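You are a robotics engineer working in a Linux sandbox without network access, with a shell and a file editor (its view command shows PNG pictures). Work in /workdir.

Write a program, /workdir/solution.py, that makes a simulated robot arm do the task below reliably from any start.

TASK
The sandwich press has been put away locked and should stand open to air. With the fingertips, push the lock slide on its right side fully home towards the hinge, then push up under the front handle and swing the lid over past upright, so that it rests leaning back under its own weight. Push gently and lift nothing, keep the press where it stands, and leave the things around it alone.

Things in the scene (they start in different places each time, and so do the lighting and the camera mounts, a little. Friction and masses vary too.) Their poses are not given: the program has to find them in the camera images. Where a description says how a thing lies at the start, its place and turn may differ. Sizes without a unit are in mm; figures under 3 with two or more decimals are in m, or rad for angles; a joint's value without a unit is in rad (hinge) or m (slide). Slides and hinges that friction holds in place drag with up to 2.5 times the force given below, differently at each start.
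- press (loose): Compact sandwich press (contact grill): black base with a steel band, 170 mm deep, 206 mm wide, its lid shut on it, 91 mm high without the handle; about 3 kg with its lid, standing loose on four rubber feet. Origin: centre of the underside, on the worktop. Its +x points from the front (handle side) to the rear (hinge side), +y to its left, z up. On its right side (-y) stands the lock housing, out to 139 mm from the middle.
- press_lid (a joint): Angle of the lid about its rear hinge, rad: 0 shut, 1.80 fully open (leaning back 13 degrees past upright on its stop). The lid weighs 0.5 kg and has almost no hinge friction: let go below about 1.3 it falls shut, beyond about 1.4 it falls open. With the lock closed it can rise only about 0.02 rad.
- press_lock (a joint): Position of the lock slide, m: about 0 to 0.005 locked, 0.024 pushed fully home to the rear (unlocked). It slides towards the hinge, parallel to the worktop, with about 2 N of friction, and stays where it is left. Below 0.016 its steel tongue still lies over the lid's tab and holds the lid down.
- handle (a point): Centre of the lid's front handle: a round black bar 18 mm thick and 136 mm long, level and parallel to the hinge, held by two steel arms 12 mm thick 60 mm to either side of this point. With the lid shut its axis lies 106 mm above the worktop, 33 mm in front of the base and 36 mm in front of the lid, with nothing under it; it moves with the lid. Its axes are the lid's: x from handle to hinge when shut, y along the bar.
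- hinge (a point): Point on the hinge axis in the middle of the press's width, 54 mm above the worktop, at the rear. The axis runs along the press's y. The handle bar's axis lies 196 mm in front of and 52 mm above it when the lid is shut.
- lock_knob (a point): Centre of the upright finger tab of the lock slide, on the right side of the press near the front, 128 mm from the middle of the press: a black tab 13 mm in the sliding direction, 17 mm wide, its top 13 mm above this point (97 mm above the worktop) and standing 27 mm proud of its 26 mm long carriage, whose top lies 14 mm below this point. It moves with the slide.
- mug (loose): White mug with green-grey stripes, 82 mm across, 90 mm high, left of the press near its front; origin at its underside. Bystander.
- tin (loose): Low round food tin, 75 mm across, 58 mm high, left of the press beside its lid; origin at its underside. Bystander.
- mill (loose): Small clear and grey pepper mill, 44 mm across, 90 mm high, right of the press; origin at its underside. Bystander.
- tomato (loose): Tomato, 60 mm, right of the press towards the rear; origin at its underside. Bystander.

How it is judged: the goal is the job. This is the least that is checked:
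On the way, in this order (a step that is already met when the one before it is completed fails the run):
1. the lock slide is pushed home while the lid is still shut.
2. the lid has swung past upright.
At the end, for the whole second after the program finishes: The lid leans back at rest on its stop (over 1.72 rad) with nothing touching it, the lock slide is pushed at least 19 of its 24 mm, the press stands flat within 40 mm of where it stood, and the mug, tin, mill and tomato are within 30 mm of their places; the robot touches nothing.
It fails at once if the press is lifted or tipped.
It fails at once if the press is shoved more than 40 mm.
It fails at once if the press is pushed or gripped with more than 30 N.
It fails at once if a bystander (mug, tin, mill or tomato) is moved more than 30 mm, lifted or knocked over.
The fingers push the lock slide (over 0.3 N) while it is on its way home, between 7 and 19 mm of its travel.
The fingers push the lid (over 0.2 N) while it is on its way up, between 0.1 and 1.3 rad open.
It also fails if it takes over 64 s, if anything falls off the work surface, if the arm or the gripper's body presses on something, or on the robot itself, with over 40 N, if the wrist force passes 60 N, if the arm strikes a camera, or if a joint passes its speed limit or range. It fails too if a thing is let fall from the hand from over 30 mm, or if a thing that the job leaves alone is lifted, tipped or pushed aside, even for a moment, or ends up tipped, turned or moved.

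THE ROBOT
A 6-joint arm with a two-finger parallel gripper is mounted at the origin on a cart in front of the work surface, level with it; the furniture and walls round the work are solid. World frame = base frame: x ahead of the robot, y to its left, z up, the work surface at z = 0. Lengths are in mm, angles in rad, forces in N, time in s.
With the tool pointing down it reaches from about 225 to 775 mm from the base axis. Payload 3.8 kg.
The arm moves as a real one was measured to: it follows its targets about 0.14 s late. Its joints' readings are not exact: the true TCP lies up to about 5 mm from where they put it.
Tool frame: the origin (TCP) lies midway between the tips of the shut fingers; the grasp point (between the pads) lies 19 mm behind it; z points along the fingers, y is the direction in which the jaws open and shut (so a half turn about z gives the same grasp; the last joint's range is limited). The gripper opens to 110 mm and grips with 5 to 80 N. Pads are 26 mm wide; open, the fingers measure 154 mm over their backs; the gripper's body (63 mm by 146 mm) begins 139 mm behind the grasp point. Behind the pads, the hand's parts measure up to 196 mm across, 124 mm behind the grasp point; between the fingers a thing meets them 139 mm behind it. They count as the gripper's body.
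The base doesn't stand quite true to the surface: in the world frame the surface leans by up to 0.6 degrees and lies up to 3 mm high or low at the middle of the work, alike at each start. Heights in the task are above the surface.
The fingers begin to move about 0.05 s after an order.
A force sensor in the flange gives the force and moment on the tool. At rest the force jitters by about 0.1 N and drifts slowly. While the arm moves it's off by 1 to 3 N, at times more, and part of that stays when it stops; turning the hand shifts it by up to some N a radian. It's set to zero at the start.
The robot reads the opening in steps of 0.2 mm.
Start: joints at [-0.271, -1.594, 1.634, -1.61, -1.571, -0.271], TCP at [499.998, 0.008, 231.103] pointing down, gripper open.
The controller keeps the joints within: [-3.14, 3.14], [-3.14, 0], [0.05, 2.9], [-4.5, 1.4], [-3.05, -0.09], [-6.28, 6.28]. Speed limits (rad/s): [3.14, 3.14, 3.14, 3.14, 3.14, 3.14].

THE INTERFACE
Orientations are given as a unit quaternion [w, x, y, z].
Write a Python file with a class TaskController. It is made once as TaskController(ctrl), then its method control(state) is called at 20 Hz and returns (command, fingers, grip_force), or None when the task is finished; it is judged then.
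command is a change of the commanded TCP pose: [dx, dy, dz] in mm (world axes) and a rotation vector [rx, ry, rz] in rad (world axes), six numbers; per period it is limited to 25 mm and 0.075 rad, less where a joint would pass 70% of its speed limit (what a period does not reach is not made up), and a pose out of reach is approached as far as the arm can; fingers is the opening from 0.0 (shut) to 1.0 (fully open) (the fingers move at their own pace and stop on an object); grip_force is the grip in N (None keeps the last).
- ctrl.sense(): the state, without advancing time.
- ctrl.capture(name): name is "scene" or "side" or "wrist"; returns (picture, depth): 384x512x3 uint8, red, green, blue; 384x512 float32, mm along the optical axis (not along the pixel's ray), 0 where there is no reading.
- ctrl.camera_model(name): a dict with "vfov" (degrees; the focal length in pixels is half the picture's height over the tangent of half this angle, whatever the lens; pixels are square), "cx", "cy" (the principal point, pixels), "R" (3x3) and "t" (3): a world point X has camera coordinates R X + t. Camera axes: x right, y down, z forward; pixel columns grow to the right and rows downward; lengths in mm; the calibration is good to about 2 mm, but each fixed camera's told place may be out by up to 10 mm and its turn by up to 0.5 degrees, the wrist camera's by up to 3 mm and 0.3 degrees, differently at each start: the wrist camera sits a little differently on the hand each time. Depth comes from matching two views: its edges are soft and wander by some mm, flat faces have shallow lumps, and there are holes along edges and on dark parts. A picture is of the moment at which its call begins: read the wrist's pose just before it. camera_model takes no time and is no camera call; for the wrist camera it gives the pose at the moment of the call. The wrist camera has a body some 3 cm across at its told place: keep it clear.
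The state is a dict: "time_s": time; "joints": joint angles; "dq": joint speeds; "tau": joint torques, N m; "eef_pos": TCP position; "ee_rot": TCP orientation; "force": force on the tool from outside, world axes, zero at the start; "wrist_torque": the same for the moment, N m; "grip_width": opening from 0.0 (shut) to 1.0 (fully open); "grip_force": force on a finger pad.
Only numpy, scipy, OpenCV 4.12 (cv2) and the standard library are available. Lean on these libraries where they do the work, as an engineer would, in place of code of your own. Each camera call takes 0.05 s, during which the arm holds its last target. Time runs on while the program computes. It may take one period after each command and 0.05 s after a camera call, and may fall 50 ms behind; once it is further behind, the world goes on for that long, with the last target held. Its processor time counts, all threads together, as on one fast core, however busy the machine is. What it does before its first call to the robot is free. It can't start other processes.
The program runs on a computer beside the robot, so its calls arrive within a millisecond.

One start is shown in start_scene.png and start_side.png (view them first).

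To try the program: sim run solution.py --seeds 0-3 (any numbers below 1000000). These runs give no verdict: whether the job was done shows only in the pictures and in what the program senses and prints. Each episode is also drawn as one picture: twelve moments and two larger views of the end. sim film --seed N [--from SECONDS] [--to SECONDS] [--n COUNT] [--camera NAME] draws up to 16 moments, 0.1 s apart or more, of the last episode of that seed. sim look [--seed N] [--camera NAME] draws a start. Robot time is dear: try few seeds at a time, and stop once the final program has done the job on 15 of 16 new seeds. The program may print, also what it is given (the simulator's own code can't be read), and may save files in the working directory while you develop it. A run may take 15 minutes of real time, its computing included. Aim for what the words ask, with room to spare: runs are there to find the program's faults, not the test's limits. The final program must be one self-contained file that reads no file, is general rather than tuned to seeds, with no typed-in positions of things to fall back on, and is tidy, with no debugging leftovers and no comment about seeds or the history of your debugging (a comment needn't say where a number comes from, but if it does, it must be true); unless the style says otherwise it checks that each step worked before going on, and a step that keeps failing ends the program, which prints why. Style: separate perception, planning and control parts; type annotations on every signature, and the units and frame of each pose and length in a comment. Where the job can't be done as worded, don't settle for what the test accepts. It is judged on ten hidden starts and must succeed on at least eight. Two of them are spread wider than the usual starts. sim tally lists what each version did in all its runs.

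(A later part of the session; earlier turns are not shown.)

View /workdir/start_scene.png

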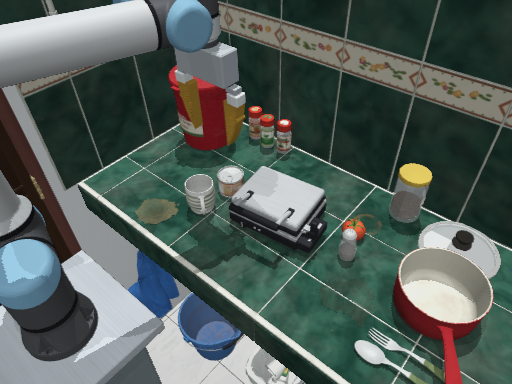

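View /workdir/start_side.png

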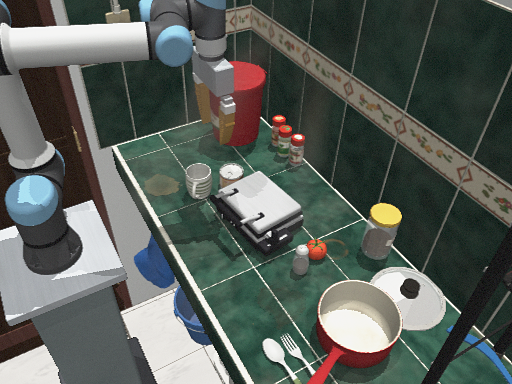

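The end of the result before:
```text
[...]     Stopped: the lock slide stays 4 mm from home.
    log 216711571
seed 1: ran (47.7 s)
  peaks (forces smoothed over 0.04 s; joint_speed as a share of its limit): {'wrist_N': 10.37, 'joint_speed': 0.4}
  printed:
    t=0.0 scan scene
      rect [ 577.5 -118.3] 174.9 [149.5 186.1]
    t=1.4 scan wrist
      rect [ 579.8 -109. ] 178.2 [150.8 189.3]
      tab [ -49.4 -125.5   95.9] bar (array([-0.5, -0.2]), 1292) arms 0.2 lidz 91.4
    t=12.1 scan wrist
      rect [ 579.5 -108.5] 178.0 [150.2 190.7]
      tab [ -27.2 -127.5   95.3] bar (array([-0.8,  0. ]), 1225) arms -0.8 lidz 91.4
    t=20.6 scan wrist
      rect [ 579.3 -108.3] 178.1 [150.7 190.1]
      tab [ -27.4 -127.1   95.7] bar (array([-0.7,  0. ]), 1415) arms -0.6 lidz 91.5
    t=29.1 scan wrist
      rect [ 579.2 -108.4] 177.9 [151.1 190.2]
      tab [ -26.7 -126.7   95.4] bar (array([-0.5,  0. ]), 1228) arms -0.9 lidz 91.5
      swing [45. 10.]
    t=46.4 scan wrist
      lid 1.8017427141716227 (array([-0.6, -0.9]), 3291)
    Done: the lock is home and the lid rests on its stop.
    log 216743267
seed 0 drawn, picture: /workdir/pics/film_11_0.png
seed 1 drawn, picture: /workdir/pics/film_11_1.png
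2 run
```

```bash
cd /workdir; cat > tr.py <<'E'
import pickle,sys,numpy as np
np.set_printoptions(precision=1,suppress=True,linewidth=160)
log,shots,p=pickle.load(open('data/run_%s.pkl'%sys.argv[1],'rb'))
t0,t1,step=float(sys.argv[2]),float(sys.argv[3]),int(sys.argv[4])
pos,R=p
for st,tg,n in [l for l in log if t0<=l[0]['time_s']<=t1][::step]:
    print('%.2f'%st['time_s'],(st['eef_pos']-pos)@R,(tg-pos)@R,'F',st['force']@R,'g %.1f %.1f'%(st['grip_width']*110,st['grip_force']),n.split('/',2)[-1])
E
python3 tr.py 216743267 5.5 10.3 1; python3 tr.py 216743267 15.5 19 2; python3 tr.py 216743267 31 48 5
```

View /workdir/pics/film_11_1.png

```text
5.50 [ -69.6 -128.9   80.1] [ -67.8 -128.9   80. ] F [-0.4 -0.1  0.3] g 0.5 0.0 push_slide/push_to_stop
5.55 [ -69.1 -128.9   80. ] [ -67.3 -128.9   80. ] F [-0.3  0.2  0.4] g 0.5 0.0 push_slide/push_to_stop
5.60 [ -68.6 -128.9   80. ] [ -66.8 -128.9   80. ] F [-0.8  0.5  0.1] g 0.5 0.0 push_slide/push_to_stop
5.65 [ -68.1 -128.9   80.1] [ -66.3 -128.9   80. ] F [-0.7  0.2 -0.2] g 0.5 0.0 push_slide/push_to_stop
5.70 [ -67.6 -128.9   80. ] [ -65.8 -128.9   80. ] F [-0.7  0.1  0. ] g 0.5 0.0 push_slide/push_to_stop
5.75 [ -67.1 -128.9   80. ] [ -65.3 -128.9   80. ] F [-0.5  0.6  0.1] g 0.5 0.0 push_slide/push_to_stop
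5.80 [ -66.6 -128.9   80. ] [ -64.8 -128.9   80. ] F [-0.5 -0.   0.3] g 0.5 0.0 push_slide/push_to_stop
5.85 [ -66.1 -128.9   80. ] [ -64.3 -128.9   80. ] F [-0.6  0.1  0.2] g 0.5 0.1 push_slide/push_to_stop
5.90 [ -65.8 -128.9   80. ] [ -63.8 -128.9   80. ] F [-4.8  0.5  2.3] g 0.5 2.0 push_slide/push_to_stop
5.95 [ -65.5 -128.9   80. ] [ -63.3 -128.9   80. ] F [-5.1  0.7  2. ] g 0.5 2.0 push_slide/push_to_stop
6.00 [ -65.  -128.9   80. ] [ -62.8 -128.9   80. ] F [-5.6 -0.   2.4] g 0.5 2.0 push_slide/push_to_stop
6.05 [ -64.5 -128.9   80. ] [ -62.3 -128.9   80. ] F [-4.6  0.5  2.3] g 0.5 2.0 push_slide/push_to_stop
6.10 [ -64.  -128.9   80. ] [ -61.8 -128.9   80. ] F [-4.8  0.7  2.4] g 0.5 2.0 push_slide/push_to_stop
6.15 [ -63.5 -128.9   80. ] [ -61.3 -128.9   80. ] F [-4.8  0.6  2. ] g 0.5 2.0 push_slide/push_to_stop
6.20 [ -63.  -128.9   80. ] [ -60.8 -128.9   80. ] F [-5.1  0.9  2.2] g 0.5 2.0 push_slide/push_to_stop
6.25 [ -62.5 -128.9   80. ] [ -60.3 -128.9   80. ] F [-5.   0.8  2.3] g 0.5 2.0 push_slide/push_to_stop
6.30 [ -62.  -128.9   80. ] [ -59.8 -128.9   80. ] F [-4.9  0.5  1.7] g 0.5 2.0 push_slide/push_to_stop
6.35 [ -61.5 -128.9   80. ] [ -59.3 -128.9   80. ] F [-5.2  0.2  1.5] g 0.5 2.0 push_slide/push_to_stop
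6.40 [ -61.  -128.9   80. ] [ -58.8 -128.9   80. ] F [-5.2  0.5  2.2] g 0.5 2.0 push_slide/push_to_stop
6.45 [ -60.5 -128.9   80. ] [ -58.3 -128.9   80. ] F [-4.8  0.4  1.8] g 0.5 2.0 push_slide/push_to_stop
6.50 [ -60.  -128.9   80. ] [ -57.8 -128.9   80. ] F [-4.5  0.2  1.8] g 0.5 2.0 push_slide/push_to_stop
6.55 [ -59.5 -128.9   80. ] [ -57.3 -128.9   80. ] F [-4.3  0.7  2. ] g 0.5 2.0 push_slide/push_to_stop
6.60 [ -59.  -128.9   80. ] [ -56.8 -128.9   80. ] F [-4.2  0.6  1.7] g 0.5 2.0 push_slide/push_to_stop
6.65 [ -58.5 -128.9   80. ] [ -56.3 -128.8   80. ] F [-4.3  0.5  2. ] g 0.5 2.0 push_slide/push_to_stop
6.70 [ -58.  -128.9   80. ] [ -55.8 -128.8   80. ] F [-4.7  0.   2.2] g 0.5 2.0 push_slide/push_to_stop
6.75 [ -57.5 -128.9   80. ] [ -55.3 -128.8   80. ] F [-4.3  0.4  2.1] g 0.5 2.0 push_slide/push_to_stop
6.80 [ -57.  -128.9   80. ] [ -54.8 -128.8   80. ] F [-4.4  0.5  1.4] g 0.5 2.0 push_slide/push_to_stop
6.85 [ -56.5 -129.    80. ] [ -54.3 -128.8   80. ] F [-4.4  0.7  1.8] g 0.5 2.0 push_slide/push_to_stop
6.90 [ -56. -129.   80.] [ -53.8 -128.8   80. ] F [-4.4  0.4  1.7] g 0.5 2.0 push_slide/push_to_stop
6.95 [ -55.5 -128.9   80. ] [ -53.3 -128.8   80. ] F [-4.4  0.6  1.9] g 0.5 2.0 push_slide/push_to_stop
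7.00 [ -55.  -128.9   80. ] [ -52.8 -128.8   80. ] F [-4.   0.4  2.1] g 0.5 2.0 push_slide/push_to_stop
7.05 [ -54.5 -128.9   80. ] [ -52.3 -128.8   80. ] F [-3.7 -0.   1.6] g 0.5 2.0 push_slide/push_to_stop
7.10 [ -54.  -128.9   80. ] [ -51.8 -128.8   80. ] F [-4.3 -0.1  1.9] g 0.5 2.0 push_slide/push_to_stop
7.15 [ -53.5 -128.9   80. ] [ -51.3 -128.8   80. ] F [-4.4  0.2  2.1] g 0.5 2.0 push_slide/push_to_stop
7.20 [ -53.  -128.9   80. ] [ -50.8 -128.8   80. ] F [-4.7 -0.2  1.8] g 0.5 2.0 push_slide/push_to_stop
7.25 [ -52.5 -128.9   80. ] [ -50.3 -128.8   80. ] F [-4.8 -0.2  1.9] g 0.5 2.0 push_slide/push_to_stop
7.30 [ -52.  -128.9   80. ] [ -49.8 -128.8   80. ] F [-4.8 -0.4  1.5] g 0.5 2.0 push_slide/push_to_stop
7.35 [ -51.5 -128.9   80. ] [ -49.3 -128.8   80. ] F [-5.  -0.6  2. ] g 0.5 2.0 push_slide/push_to_stop
7.40 [ -51.  -128.9   80. ] [ -49.1 -128.8   80. ] F [-4.4 -0.4  2. ] g 0.5 2.0 push_slide/push_to_stop
7.45 [ -50.5 -128.9   80. ] [ -49.  -128.8   80. ] F [-4.5 -0.2  2.1] g 0.5 2.0 push_slide/push_to_stop
7.50 [ -50.1 -129.    80. ] [ -48.8 -128.8   80. ] F [-4.9  0.   2.3] g 0.5 2.0 push_slide/push_to_stop
7.55 [ -49.8 -128.9   80. ] [ -48.7 -128.8   80. ] F [-4.9 -0.2  2. ] g 0.5 2.0 push_slide/push_to_stop
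7.60 [ -49.6 -128.9   80. ] [ -48.5 -128.8   80. ] F [-4.7  0.   2.1] g 0.5 2.0 push_slide/push_to_stop
7.65 [ -49.4 -128.9   80. ] [ -48.4 -128.8   80. ] F [-4.5 -0.3  1.9] g 0.5 2.0 push_slide/push_to_stop
7.70 [ -49.2 -129.    80. ] [ -48.2 -128.8   80. ] F [-4.4 -0.4  2. ] g 0.5 2.0 push_slide/push_to_stop
7.75 [ -49. -129.   80.] [ -48.1 -128.8   80. ] F [-4.5 -0.6  2.4] g 0.5 2.0 push_slide/push_to_stop
7.80 [ -48.9 -128.9   80. ] [ -47.9 -128.8   80. ] F [-4.7 -0.2  2.6] g 0.5 2.0 push_slide/push_to_stop
7.85 [ -48.7 -129.    80. ] [ -47.8 -128.8   80. ] F [-4.6  0.   2.2] g 0.5 2.0 push_slide/push_to_stop
7.90 [ -48.6 -128.9   80. ] [ -47.6 -128.8   80. ] F [-4.5 -0.2  2.1] g 0.5 2.0 push_slide/push_to_stop
7.95 [ -48.4 -129.    80. ] [ -47.5 -128.8   80. ] F [-4.3 -0.4  2.1] g 0.5 2.0 push_slide/push_to_stop
8.00 [ -48.3 -128.9   80. ] [ -47.3 -128.8   80. ] F [-4.3 -0.2  2.4] g 0.5 2.0 push_slide/push_to_stop
8.05 [ -48.1 -128.9   80. ] [ -47.2 -128.8   80. ] F [-4.4 -0.   2.1] g 0.5 2.0 push_slide/push_to_stop
8.10 [ -48. -129.   80.] [ -47.  -128.8   80. ] F [-4.4 -0.4  2.4] g 0.5 2.0 push_slide/push_to_stop
8.15 [ -47.8 -128.9   80. ] [ -46.9 -128.8   80. ] F [-4.3 -0.2  2.4] g 0.5 2.0 push_slide/push_to_stop
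8.20 [ -47.7 -128.9   80. ] [ -46.7 -128.8   80. ] F [-4.1  0.   2.1] g 0.5 2.0 push_slide/push_to_stop
8.25 [ -47.5 -128.9   80. ] [ -46.6 -128.8   80. ] F [-4.5 -0.3  2.1] g 0.5 2.0 push_slide/push_to_stop
8.30 [ -47.4 -128.9   80. ] [ -46.4 -128.8   80. ] F [-4.5 -0.3  2.4] g 0.5 2.0 push_slide/push_to_stop
8.35 [ -47.2 -129.    80. ] [ -46.3 -128.8   80. ] F [-4.4 -0.4  2.2] g 0.5 2.0 push_slide/push_to_stop
8.40 [ -47.1 -128.9   80. ] [ -46.1 -128.8   80. ] F [-4.2 -0.3  2.3] g 0.5 2.0 push_slide/push_to_stop
8.45 [ -46.9 -128.9   80. ] [ -46.  -128.8   80. ] F [-4.3 -0.1  1.9] g 0.5 2.0 push_slide/push_to_stop
8.50 [ -46.8 -128.9   80. ] [ -45.8 -128.8   80. ] F [-4.1 -0.2  2.3] g 0.5 2.0 push_slide/push_to_stop
8.55 [ -46.6 -128.9   80. ] [ -45.7 -128.8   80. ] F [-4.5 -0.1  2.4] g 0.5 2.0 push_slide/push_to_stop
8.60 [ -46.5 -128.9   80. ] [ -45.5 -128.8   80. ] F [-4.7  0.   2. ] g 0.5 2.0 push_slide/push_to_stop
8.65 [ -46.3 -128.9   80. ] [ -45.4 -128.8   80. ] F [-4.6 -0.2  2. ] g 0.5 2.0 push_slide/push_to_stop
8.70 [ -46.2 -128.9   80. ] [ -45.2 -128.8   80. ] F [-4.8 -0.2  2.1] g 0.5 2.0 push_slide/push_to_stop
8.75 [ -46.  -128.9   80. ] [ -45.1 -128.8   80. ] F [-4.4 -0.3  2.2] g 0.5 2.0 push_slide/push_to_stop
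8.80 [ -45.9 -129.    80. ] [ -44.9 -128.8   80. ] F [-4.8 -0.2  1.8] g 0.5 2.0 push_slide/push_to_stop
8.85 [ -45.7 -129.    80. ] [ -44.8 -128.8   80. ] F [-4.5 -0.1  2.1] g 0.5 2.0 push_slide/push_to_stop
8.90 [ -45.6 -128.9   80. ] [ -44.6 -128.8   80. ] F [-5.1 -0.1  2.7] g 0.5 2.3 push_slide/push_to_stop
8.95 [ -45.5 -129.    80. ] [ -44.5 -128.8   80. ] F [-6.1 -0.   3. ] g 0.5 2.8 push_slide/push_to_stop
9.00 [ -45.5 -129.    80. ] [ -44.3 -128.8   80. ] F [-7.  -0.1  3.7] g 0.5 3.2 push_slide/push_to_stop
9.05 [ -45.4 -129.    80. ] [ -44.2 -128.8   80. ] F [-7.9  0.1  4. ] g 0.5 3.7 push_slide/push_to_stop
9.10 [ -45.3 -129.    79.9] [ -44.3 -128.8   80. ] F [-9.   0.2  4.5] g 0.5 4.1 push_slide/move/follow:<lambda>
9.15 [ -45.2 -129.    80. ] [ -44.7 -128.8   80. ] F [-9.4  0.4  5.3] g 0.5 4.6 push_slide/move/follow:<lambda>
9.20 [ -45.2 -129.    80. ] [ -45.4 -128.8   80. ] F [-9.9  0.4  5.3] g 0.5 4.7 push_slide/move/follow:<lambda>
9.25 [ -45.3 -129.    80. ] [ -46.2 -128.8   80. ] F [-8.7  0.4  4.9] g 0.5 4.3 push_slide/move/follow:<lambda>
9.30 [ -45.5 -129.    80. ] [ -47.2 -128.8   80. ] F [-6.7  0.1  3.6] g 0.5 3.2 push_slide/move/follow:<lambda>
9.35 [ -45.7 -129.    80. ] [ -48.1 -128.8   80. ] F [-3.4 -0.7  1.4] g 0.5 1.5 push_slide/move/follow:<lambda>
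9.40 [ -46.  -128.9   80.1] [ -48.9 -128.8   80. ] F [-0.2  0.3 -0.1] g 0.5 0.0 push_slide/move/follow:<lambda>
9.45 [ -46.7 -128.8   80. ] [ -49.6 -128.8   80. ] F [-0.2  0.1  0.3] g 0.5 0.0 push_slide/move/follow:<lambda>
9.50 [ -47.5 -128.8   80.1] [ -50.  -128.8   80. ] F [ 0.1  0.1 -0.1] g 0.5 0.0 push_slide/move/follow:<lambda>
9.55 [ -48.3 -128.8   80. ] [ -50.2 -128.8   80. ] F [0.3 0.6 0.3] g 0.5 0.0 push_slide/move/follow:<lambda>
9.60 [ -49.  -128.8   80. ] [ -50.2 -128.8   80. ] F [0.2 0.5 0.4] g 0.5 0.0 push_slide/move/settle
9.65 [ -49.5 -128.8   80. ] [ -50.2 -128.8   80. ] F [0.3 0.1 0.3] g 0.5 0.0 push_slide/move/settle
9.70 [ -49.8 -128.8   80.1] [ -50.2 -128.8   80. ] F [0.3 0.4 0.5] g 0.5 0.0 push_slide/move/settle/hold
9.75 [ -50.  -128.8   80. ] [ -50.2 -128.8   80. ] F [0.3 0.3 0.7] g 0.5 0.0 push_slide/move/settle/hold
9.80 [ -50.1 -128.8   80.1] [ -50.2 -128.8   81.4] F [-0.   0.2  0.6] g 0.5 0.0 push_slide/move/follow:<lambda>
9.85 [ -50.1 -128.8   80.1] [ -50.2 -128.8   85.3] F [-0.   0.3  0.4] g 0.5 0.0 push_slide/move/follow:<lambda>
9.90 [ -50.2 -128.8   80.4] [ -50.2 -128.8   91.4] F [ 0.   0.1 -0.3] g 0.5 0.0 push_slide/move/follow:<lambda>
9.95 [ -50.3 -128.7   81.6] [ -50.2 -128.8   99. ] F [-0.1  0.1 -1.4] g 0.5 0.0 push_slide/move/follow:<lambda>
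10.00 [ -50.4 -128.7   84.4] [ -50.2 -128.8  107.5] F [ 0.5  0.5 -1.8] g 0.5 0.0 push_slide/move/follow:<lambda>
10.05 [ -50.4 -128.7   89.1] [ -50.2 -128.8  116. ] F [ 1.2  0.6 -0.5] g 0.5 0.0 push_slide/move/follow:<lambda>
10.10 [ -50.3 -128.7   95.3] [ -50.2 -128.8  123.7] F [ 0.8  0.3 -1.2] g 0.5 0.0 push_slide/move/follow:<lambda>
10.15 [ -50.2 -128.8  102.6] [ -50.2 -128.8  129.8] F [0.4 0.  0.4] g 0.5 0.0 push_slide/move/follow:<lambda>
10.20 [ -50.1 -128.9  110.3] [ -50.2 -128.8  133.7] F [0.4 0.4 0.5] g 0.5 0.0 push_slide/move/follow:<lambda>
10.25 [ -50.  -128.9  117.8] [ -50.2 -128.8  135. ] F [0.2 0.1 0.8] g 0.5 0.0 push_slide/move/follow:<lambda>
10.30 [ -49.9 -129.   124.2] [ -50.2 -128.8  135. ] F [ 1.3 -0.4  0.5] g 0.5 0.0 push_slide/move/settle
15.50 [ -55.4 -128.2   80. ] [ -53.7 -128.2   80. ] F [ 0.2 -0.3  0. ] g 0.5 0.0 push_slide/push_to_stop
15.60 [ -54.5 -128.2   80. ] [ -52.7 -128.2   80. ] F [-0.4 -0.4 -0.1] g 0.5 0.0 push_slide/push_to_stop
15.70 [ -53.5 -128.2   80. ] [ -51.7 -128.2   80. ] F [-0.5 -0.5 -0.3] g 0.5 0.0 push_slide/push_to_stop
15.80 [ -52.5 -128.2   80. ] [ -50.7 -128.2   80. ] F [-0.4  0.1 -0.4] g 0.5 0.0 push_slide/push_to_stop
15.90 [ -51.5 -128.2   80. ] [ -49.7 -128.2   80. ] F [-0.6  0.2 -0.4] g 0.5 0.0 push_slide/push_to_stop
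16.00 [ -50.6 -128.2   80. ] [ -49.4 -128.2   80. ] F [-0.7 -0.3 -0. ] g 0.5 0.0 push_slide/push_to_stop
16.10 [ -49.8 -128.2   80. ] [ -49.1 -128.2   80. ] F [-0.7 -0.2  0.3] g 0.5 0.0 push_slide/push_to_stop
16.20 [ -49.4 -128.2   80. ] [ -48.8 -128.2   80. ] F [-1.2 -0.1  0.1] g 0.5 0.0 push_slide/push_to_stop
16.30 [ -49.1 -128.2   80. ] [ -48.5 -128.2   80. ] F [-0.8  0.2  0.1] g 0.5 0.0 push_slide/push_to_stop
16.40 [ -48.7 -128.2   80. ] [ -48.2 -128.2   80. ] F [-0.6 -0.3  0.1] g 0.5 0.0 push_slide/push_to_stop
16.50 [ -48.5 -128.2   80. ] [ -47.9 -128.2   80. ] F [-0.8 -0.2  0.1] g 0.5 0.0 push_slide/push_to_stop
16.60 [ -48.2 -128.2   80. ] [ -47.6 -128.2   80. ] F [-0.8  0.   0.1] g 0.5 0.0 push_slide/push_to_stop
16.70 [ -47.9 -128.2   80. ] [ -47.3 -128.2   80. ] F [-1.2  0.1  0.3] g 0.5 0.0 push_slide/push_to_stop
16.80 [ -47.6 -128.2   80. ] [ -47.  -128.2   80. ] F [-0.9 -0.1  0.2] g 0.5 0.0 push_slide/push_to_stop
16.90 [ -47.3 -128.2   80. ] [ -46.7 -128.2   80. ] F [-0.6  0.1  0.1] g 0.5 0.0 push_slide/push_to_stop
17.00 [ -46.9 -128.2   80. ] [ -46.4 -128.2   80. ] F [-0.8  0.1  0.5] g 0.5 0.0 push_slide/push_to_stop
17.10 [ -46.6 -128.2   80. ] [ -46.1 -128.2   80. ] F [-0.8  0.2  0.2] g 0.5 0.0 push_slide/push_to_stop
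17.20 [ -46.3 -128.2   80. ] [ -45.8 -128.2   80. ] F [-0.7  0.2  0.1] g 0.5 0.0 push_slide/push_to_stop
17.30 [ -46.1 -128.2   80. ] [ -45.5 -128.2   80. ] F [-1.1  0.4  0.1] g 0.5 0.0 push_slide/push_to_stop
17.40 [ -45.8 -128.2   80. ] [ -45.2 -128.2   80. ] F [-1.6  0.2  0.7] g 0.5 0.5 push_slide/push_to_stop
17.50 [ -45.7 -128.2   80. ] [ -44.9 -128.2   80. ] F [-3.3  0.5  1.5] g 0.5 1.4 push_slide/push_to_stop
17.60 [ -45.5 -128.2   80. ] [ -45.5 -128.2   80. ] F [-5.   0.6  2.9] g 0.5 2.3 push_slide/move/follow:<lambda>
17.70 [ -45.6 -128.3   80. ] [ -47.  -128.2   80. ] F [-4.5  0.9  2.3] g 0.5 2.1 push_slide/move/follow:<lambda>
17.80 [ -46.  -128.3   80. ] [ -48.8 -128.2   80. ] F [-0.6  0.5  0.2] g 0.5 0.0 push_slide/move/follow:<lambda>
17.90 [ -47.4 -128.2   80. ] [ -50.3 -128.2   80. ] F [0.2 0.6 0. ] g 0.5 0.0 push_slide/move/follow:<lambda>
18.00 [ -49.  -128.2   80. ] [ -50.9 -128.2   80. ] F [-0.1  0.4  0.3] g 0.5 0.0 push_slide/move/follow:<lambda>
18.10 [ -50.2 -128.2   80. ] [ -50.9 -128.2   80. ] F [0.4 0.2 0. ] g 0.5 0.0 push_slide/move/settle
18.20 [ -50.7 -128.2   80. ] [ -50.9 -128.2   80. ] F [ 0.4 -0.1  0.3] g 0.5 0.0 push_slide/move/settle/hold
18.30 [ -50.8 -128.2   80.1] [ -50.9 -128.2   85.3] F [ 0.5 -0.1  0. ] g 0.5 0.0 push_slide/move/follow:<lambda>
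18.40 [ -51.  -128.1   81.6] [ -50.9 -128.2   99. ] F [ 0.8 -0.2 -1.2] g 0.5 0.0 push_slide/move/follow:<lambda>
18.50 [ -51.1 -128.1   89.1] [ -50.9 -128.2  116. ] F [-0.5  0.4 -0.8] g 0.5 0.0 push_slide/move/follow:<lambda>
18.60 [ -50.9 -128.2  102.6] [ -50.9 -128.2  129.8] F [-0.4  0.2 -0.6] g 0.5 0.0 push_slide/move/follow:<lambda>
18.70 [ -50.7 -128.3  117.8] [ -50.9 -128.2  135. ] F [ 0.3 -0.1  0.6] g 0.5 0.0 push_slide/move/follow:<lambda>
18.80 [ -50.6 -128.4  129. ] [ -50.9 -128.2  135. ] F [0.5 0.2 0.8] g 0.5 0.0 push_slide/move/settle
18.90 [ -50.7 -128.4  133.5] [ -50.9 -128.2  135. ] F [ 0.2 -0.4  0.6] g 0.5 0.0 push_slide/move/settle
19.00 [ -50.8 -128.3  134.7] [ -50.9 -128.2  135. ] F [ 0.2 -0.3 -0.3] g 0.5 0.0 push_slide/move/settle/hold
31.00 [-118.9   -4.3  159.6] [-124.3   -2.2  149.5] F [0.3 3.5 1.5] g 46.0 0.0 open_lid/move/follow:<lambda>
31.25 [-125.7   -1.7  147. ] [-128.8   -0.4  141. ] F [0.2 5.1 1.8] g 46.0 0.0 open_lid/move/follow:<lambda>
31.50 [-129.3   -0.3  140.2] [-130.    -0.   138.9] F [-0.8  4.6  1.9] g 46.0 0.0 open_lid/move/settle
31.75 [-130.    -0.   138.9] [-129.8    0.   138.3] F [-0.6  5.   1.6] g 46.0 0.0 open_lid/follow:enter
32.00 [-129.3   -0.   137. ] [-127.6   -0.   132.3] F [-0.6  5.1  1.9] g 46.0 0.0 open_lid/follow:enter
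32.25 [-126.5   -0.1  129.5] [-123.5    0.   121. ] F [-1.   4.6  2. ] g 46.0 0.0 open_lid/follow:enter
32.50 [-122.2   -0.   117.6] [-118.6    0.   107.7] F [-1.1  5.1  1.6] g 46.0 0.0 open_lid/follow:enter
32.75 [-117.4   -0.   104.4] [-114.3    0.    95.8] F [-1.2  4.6  2.3] g 46.0 0.0 open_lid/follow:enter
33.00 [-113.5    0.    93.6] [-111.6    0.    88.5] F [-1.3  5.1  2.2] g 46.0 0.0 open_lid/follow:enter
33.25 [-111.5    0.    88. ] [-111.1   -0.    87.2] F [-0.6  4.9  2.1] g 46.0 0.0 open_lid/follow:tuck
33.50 [-110.8   -0.    87.4] [-110.1   -0.    87.6] F [-0.8  5.1  2. ] g 46.0 0.0 open_lid/follow:tuck
33.75 [-109.6   -0.    87.8] [-108.4   -0.    88.4] F [-0.9  5.2  1.5] g 46.0 0.0 open_lid/follow:tuck
34.00 [-107.9   -0.    88.6] [-106.5   -0.    89.6] F [-1.   4.1  2.2] g 46.0 0.0 open_lid/follow:tuck
34.25 [-106.    -0.    89.8] [-104.9   -0.    90.9] F [-2.2  4.6  2.6] g 46.0 0.0 open_lid/follow:tuck
34.50 [-104.7   -0.    90.9] [-104.    -0.    91.7] F [-1.9  4.9  2.1] g 46.0 0.0 open_lid/follow:tuck
34.75 [-104.    -0.    91.6] [-103.9    0.    91.9] F [-2.8  4.8  1.8] g 46.0 0.0 open_lid/settle
35.00 [-103.9    0.    91.8] [-103.9    0.    91.9] F [-2.3  4.5  2.2] g 28.1 0.0 open_lid/follow:lift
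35.25 [-103.8    0.    92.1] [-103.6   -0.    92.8] F [-2.6  4.8  2.1] g 27.9 0.0 open_lid/follow:lift
35.50 [-103.5   -0.    93.3] [-103.   -0.   95.] F [-2.5  4.5  1.9] g 27.9 0.0 open_lid/follow:lift
35.75 [-102.8    0.    95.9] [-102.    -0.    98.6] F [-2.6  4.9  1.8] g 27.9 0.0 open_lid/follow:lift
36.00 [-101.7   -0.    99.7] [-100.6    0.   103.3] F [-2.8  4.9  1.6] g 27.9 0.0 open_lid/follow:lift
36.25 [-100.3    0.   104.5] [-98.6  -0.  109.2] F [-4.2  5.2 -0.5] g 27.9 1.0 open_lid/follow:lift
36.50 [-98.2   0.  110.6] [-95.9  -0.  116.2] F [-5.7  5.3 -0.2] g 28.1 1.6 open_lid/follow:lift
36.75 [-95.4   0.1 117.7] [-92.6   0.  124.1] F [-9.4  5.6  1.9] g 28.1 2.5 open_lid/follow:lift
37.00 [-91.8  -0.  125.9] [-88.4  -0.  132.9] F [-9.9  5.1  2.4] g 28.1 2.5 open_lid/follow:lift
37.25 [-87.3  -0.  134.9] [-83.2  -0.  142.3] F [-8.6  5.6  2.1] g 28.1 2.0 open_lid/follow:lift
37.50 [-81.9  -0.  144.6] [-77.    0.  152.2] F [-7.   6.   2.1] g 28.1 1.7 open_lid/follow:lift
37.75 [-75.4  -0.  154.6] [-69.7   0.  162.5] F [-6.4  5.2  1.5] g 28.1 1.5 open_lid/follow:lift
38.00 [-67.8  -0.  164.9] [-61.3   0.  172.8] F [-5.8  5.2  1.6] g 28.1 1.3 open_lid/follow:lift
38.25 [-59.   -0.  175.2] [-51.7   0.  182.9] F [-4.4  5.1  1.6] g 28.1 1.1 open_lid/follow:lift
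38.50 [-49.2  -0.  185.3] [-41.    0.  192.7] F [-4.6  5.3  1.8] g 28.1 0.9 open_lid/follow:lift
38.75 [-38.2  -0.  195.1] [-29.3  -0.  202. ] F [-4.1  5.2  1.9] g 27.9 0.8 open_lid/follow:lift
39.00 [-26.2  -0.  204.1] [-16.6   0.  210.5] F [-4.6  5.4  1.9] g 27.9 0.7 open_lid/follow:lift
39.25 [-13.2  -0.  212.4] [ -3.1  -0.  218.1] F [-3.8  5.5  1.8] g 27.9 0.6 open_lid/follow:lift
39.50 [  0.5  -0.  219.8] [ 11.1  -0.  224.6] F [-3.8  5.2  1.7] g 27.9 0.5 open_lid/follow:lift
39.75 [ 14.8  -0.  226. ] [ 25.7  -0.  230. ] F [-2.9  5.3  1.9] g 27.9 0.4 open_lid/follow:lift
40.00 [ 29.5  -0.  231.1] [ 40.6   0.  234.1] F [-3.   5.   0.9] g 27.9 0.3 open_lid/follow:lift
40.25 [ 44.4  -0.1 235. ] [ 55.5   0.  237. ] F [-2.2  5.9  2.4] g 27.9 0.3 open_lid/follow:lift
40.50 [ 59.3  -0.1 237.6] [ 70.2  -0.  238.8] F [-2.1  5.   1.8] g 27.9 0.2 open_lid/follow:lift
40.75 [ 73.9  -0.1 239. ] [ 84.5   0.  239.4] F [-2.1  5.1  1.4] g 27.9 0.1 open_lid/follow:lift
41.00 [ 88.1  -0.  239.4] [ 98.3   0.  239. ] F [-1.5  5.5  2. ] g 27.9 0.1 open_lid/follow:lift
41.25 [101.7  -0.  238.8] [111.3  -0.  237.8] F [-1.5  5.4  1.9] g 27.9 0.0 open_lid/follow:lift
41.50 [114.5  -0.  237.3] [123.4  -0.  235.8] F [-1.   4.9  1.9] g 27.9 0.0 open_lid/follow:lift
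41.75 [126.3  -0.  235.2] [134.5  -0.  233.3] F [-1.6  4.7  2.4] g 27.9 0.0 open_lid/follow:lift
42.00 [137.1  -0.  232.6] [144.5   0.  230.5] F [-0.9  5.5  2.1] g 27.9 0.1 open_lid/follow:lift
42.25 [146.8   0.  229.8] [153.3   0.  227.5] F [-0.9  4.8  1.7] g 27.9 0.2 open_lid/follow:lift
42.50 [155.4  -0.  226.8] [161.    0.  224.6] F [-0.5  4.5  1.3] g 27.9 0.2 open_lid/follow:lift
42.75 [162.7  -0.  223.8] [167.4   0.  221.8] F [-0.8  4.8  1.4] g 27.9 0.2 open_lid/follow:lift
43.00 [168.8  -0.  221.1] [172.6   0.  219.3] F [-0.4  4.5  1.5] g 27.9 0.3 open_lid/follow:lift
43.25 [173.7  -0.  218.7] [176.6  -0.  217.3] F [-0.8  5.4  1.3] g 27.9 0.3 open_lid/follow:lift
43.50 [177.4   0.  216.9] [179.4  -0.  215.9] F [-0.5  5.   1.8] g 27.9 0.0 open_lid/follow:lift
43.75 [179.8   0.  215.6] [180.9  -0.  215. ] F [-0.9  4.6  1.3] g 27.9 0.0 open_lid/follow:lift
44.00 [181.1   0.  214.9] [181.3  -0.  214.8] F [-1.1  4.6  1.9] g 27.9 0.0 open_lid/hold
44.25 [181.3   0.  214.8] [181.3  -0.  214.8] F [-0.9  4.8  1.8] g 27.9 0.0 open_lid/hold
44.50 [181.3   0.  214.8] [181.3  -0.  214.8] F [-0.9  4.7  1.8] g 44.8 0.0 open_lid/hold
44.75 [181.3   0.  214.8] [180.9  -0.  215.6] F [-1.1  4.8  1.9] g 46.0 0.0 open_lid/follow:leave
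45.00 [180.    0.  217.5] [176.9   0.  224.6] F [-0.3  4.7  0.8] g 46.0 0.0 open_lid/follow:leave
45.25 [175.2   0.  228.4] [170.1   0.  239.9] F [-0.7  5.1  1.4] g 46.0 0.0 open_lid/follow:leave
45.50 [168.3  -0.  244.1] [163.3  -0.  255.2] F [-1.   4.7  1.1] g 46.0 0.0 open_lid/follow:leave
45.75 [162.1  -0.  258. ] [159.3   0.  264.2] F [-0.6  4.2  1.5] g 46.0 0.0 open_lid/follow:leave
46.00 [159.3  -0.  264.6] [158.9   0.  265. ] F [-1.2  5.2  1.5] g 55.0 0.0 open_lid/settle
46.25 [158.9   0.  265. ] [158.9   0.  265. ] F [-1.4  4.8  1.1] g 109.2 0.0 open_lid/settle/hold
```

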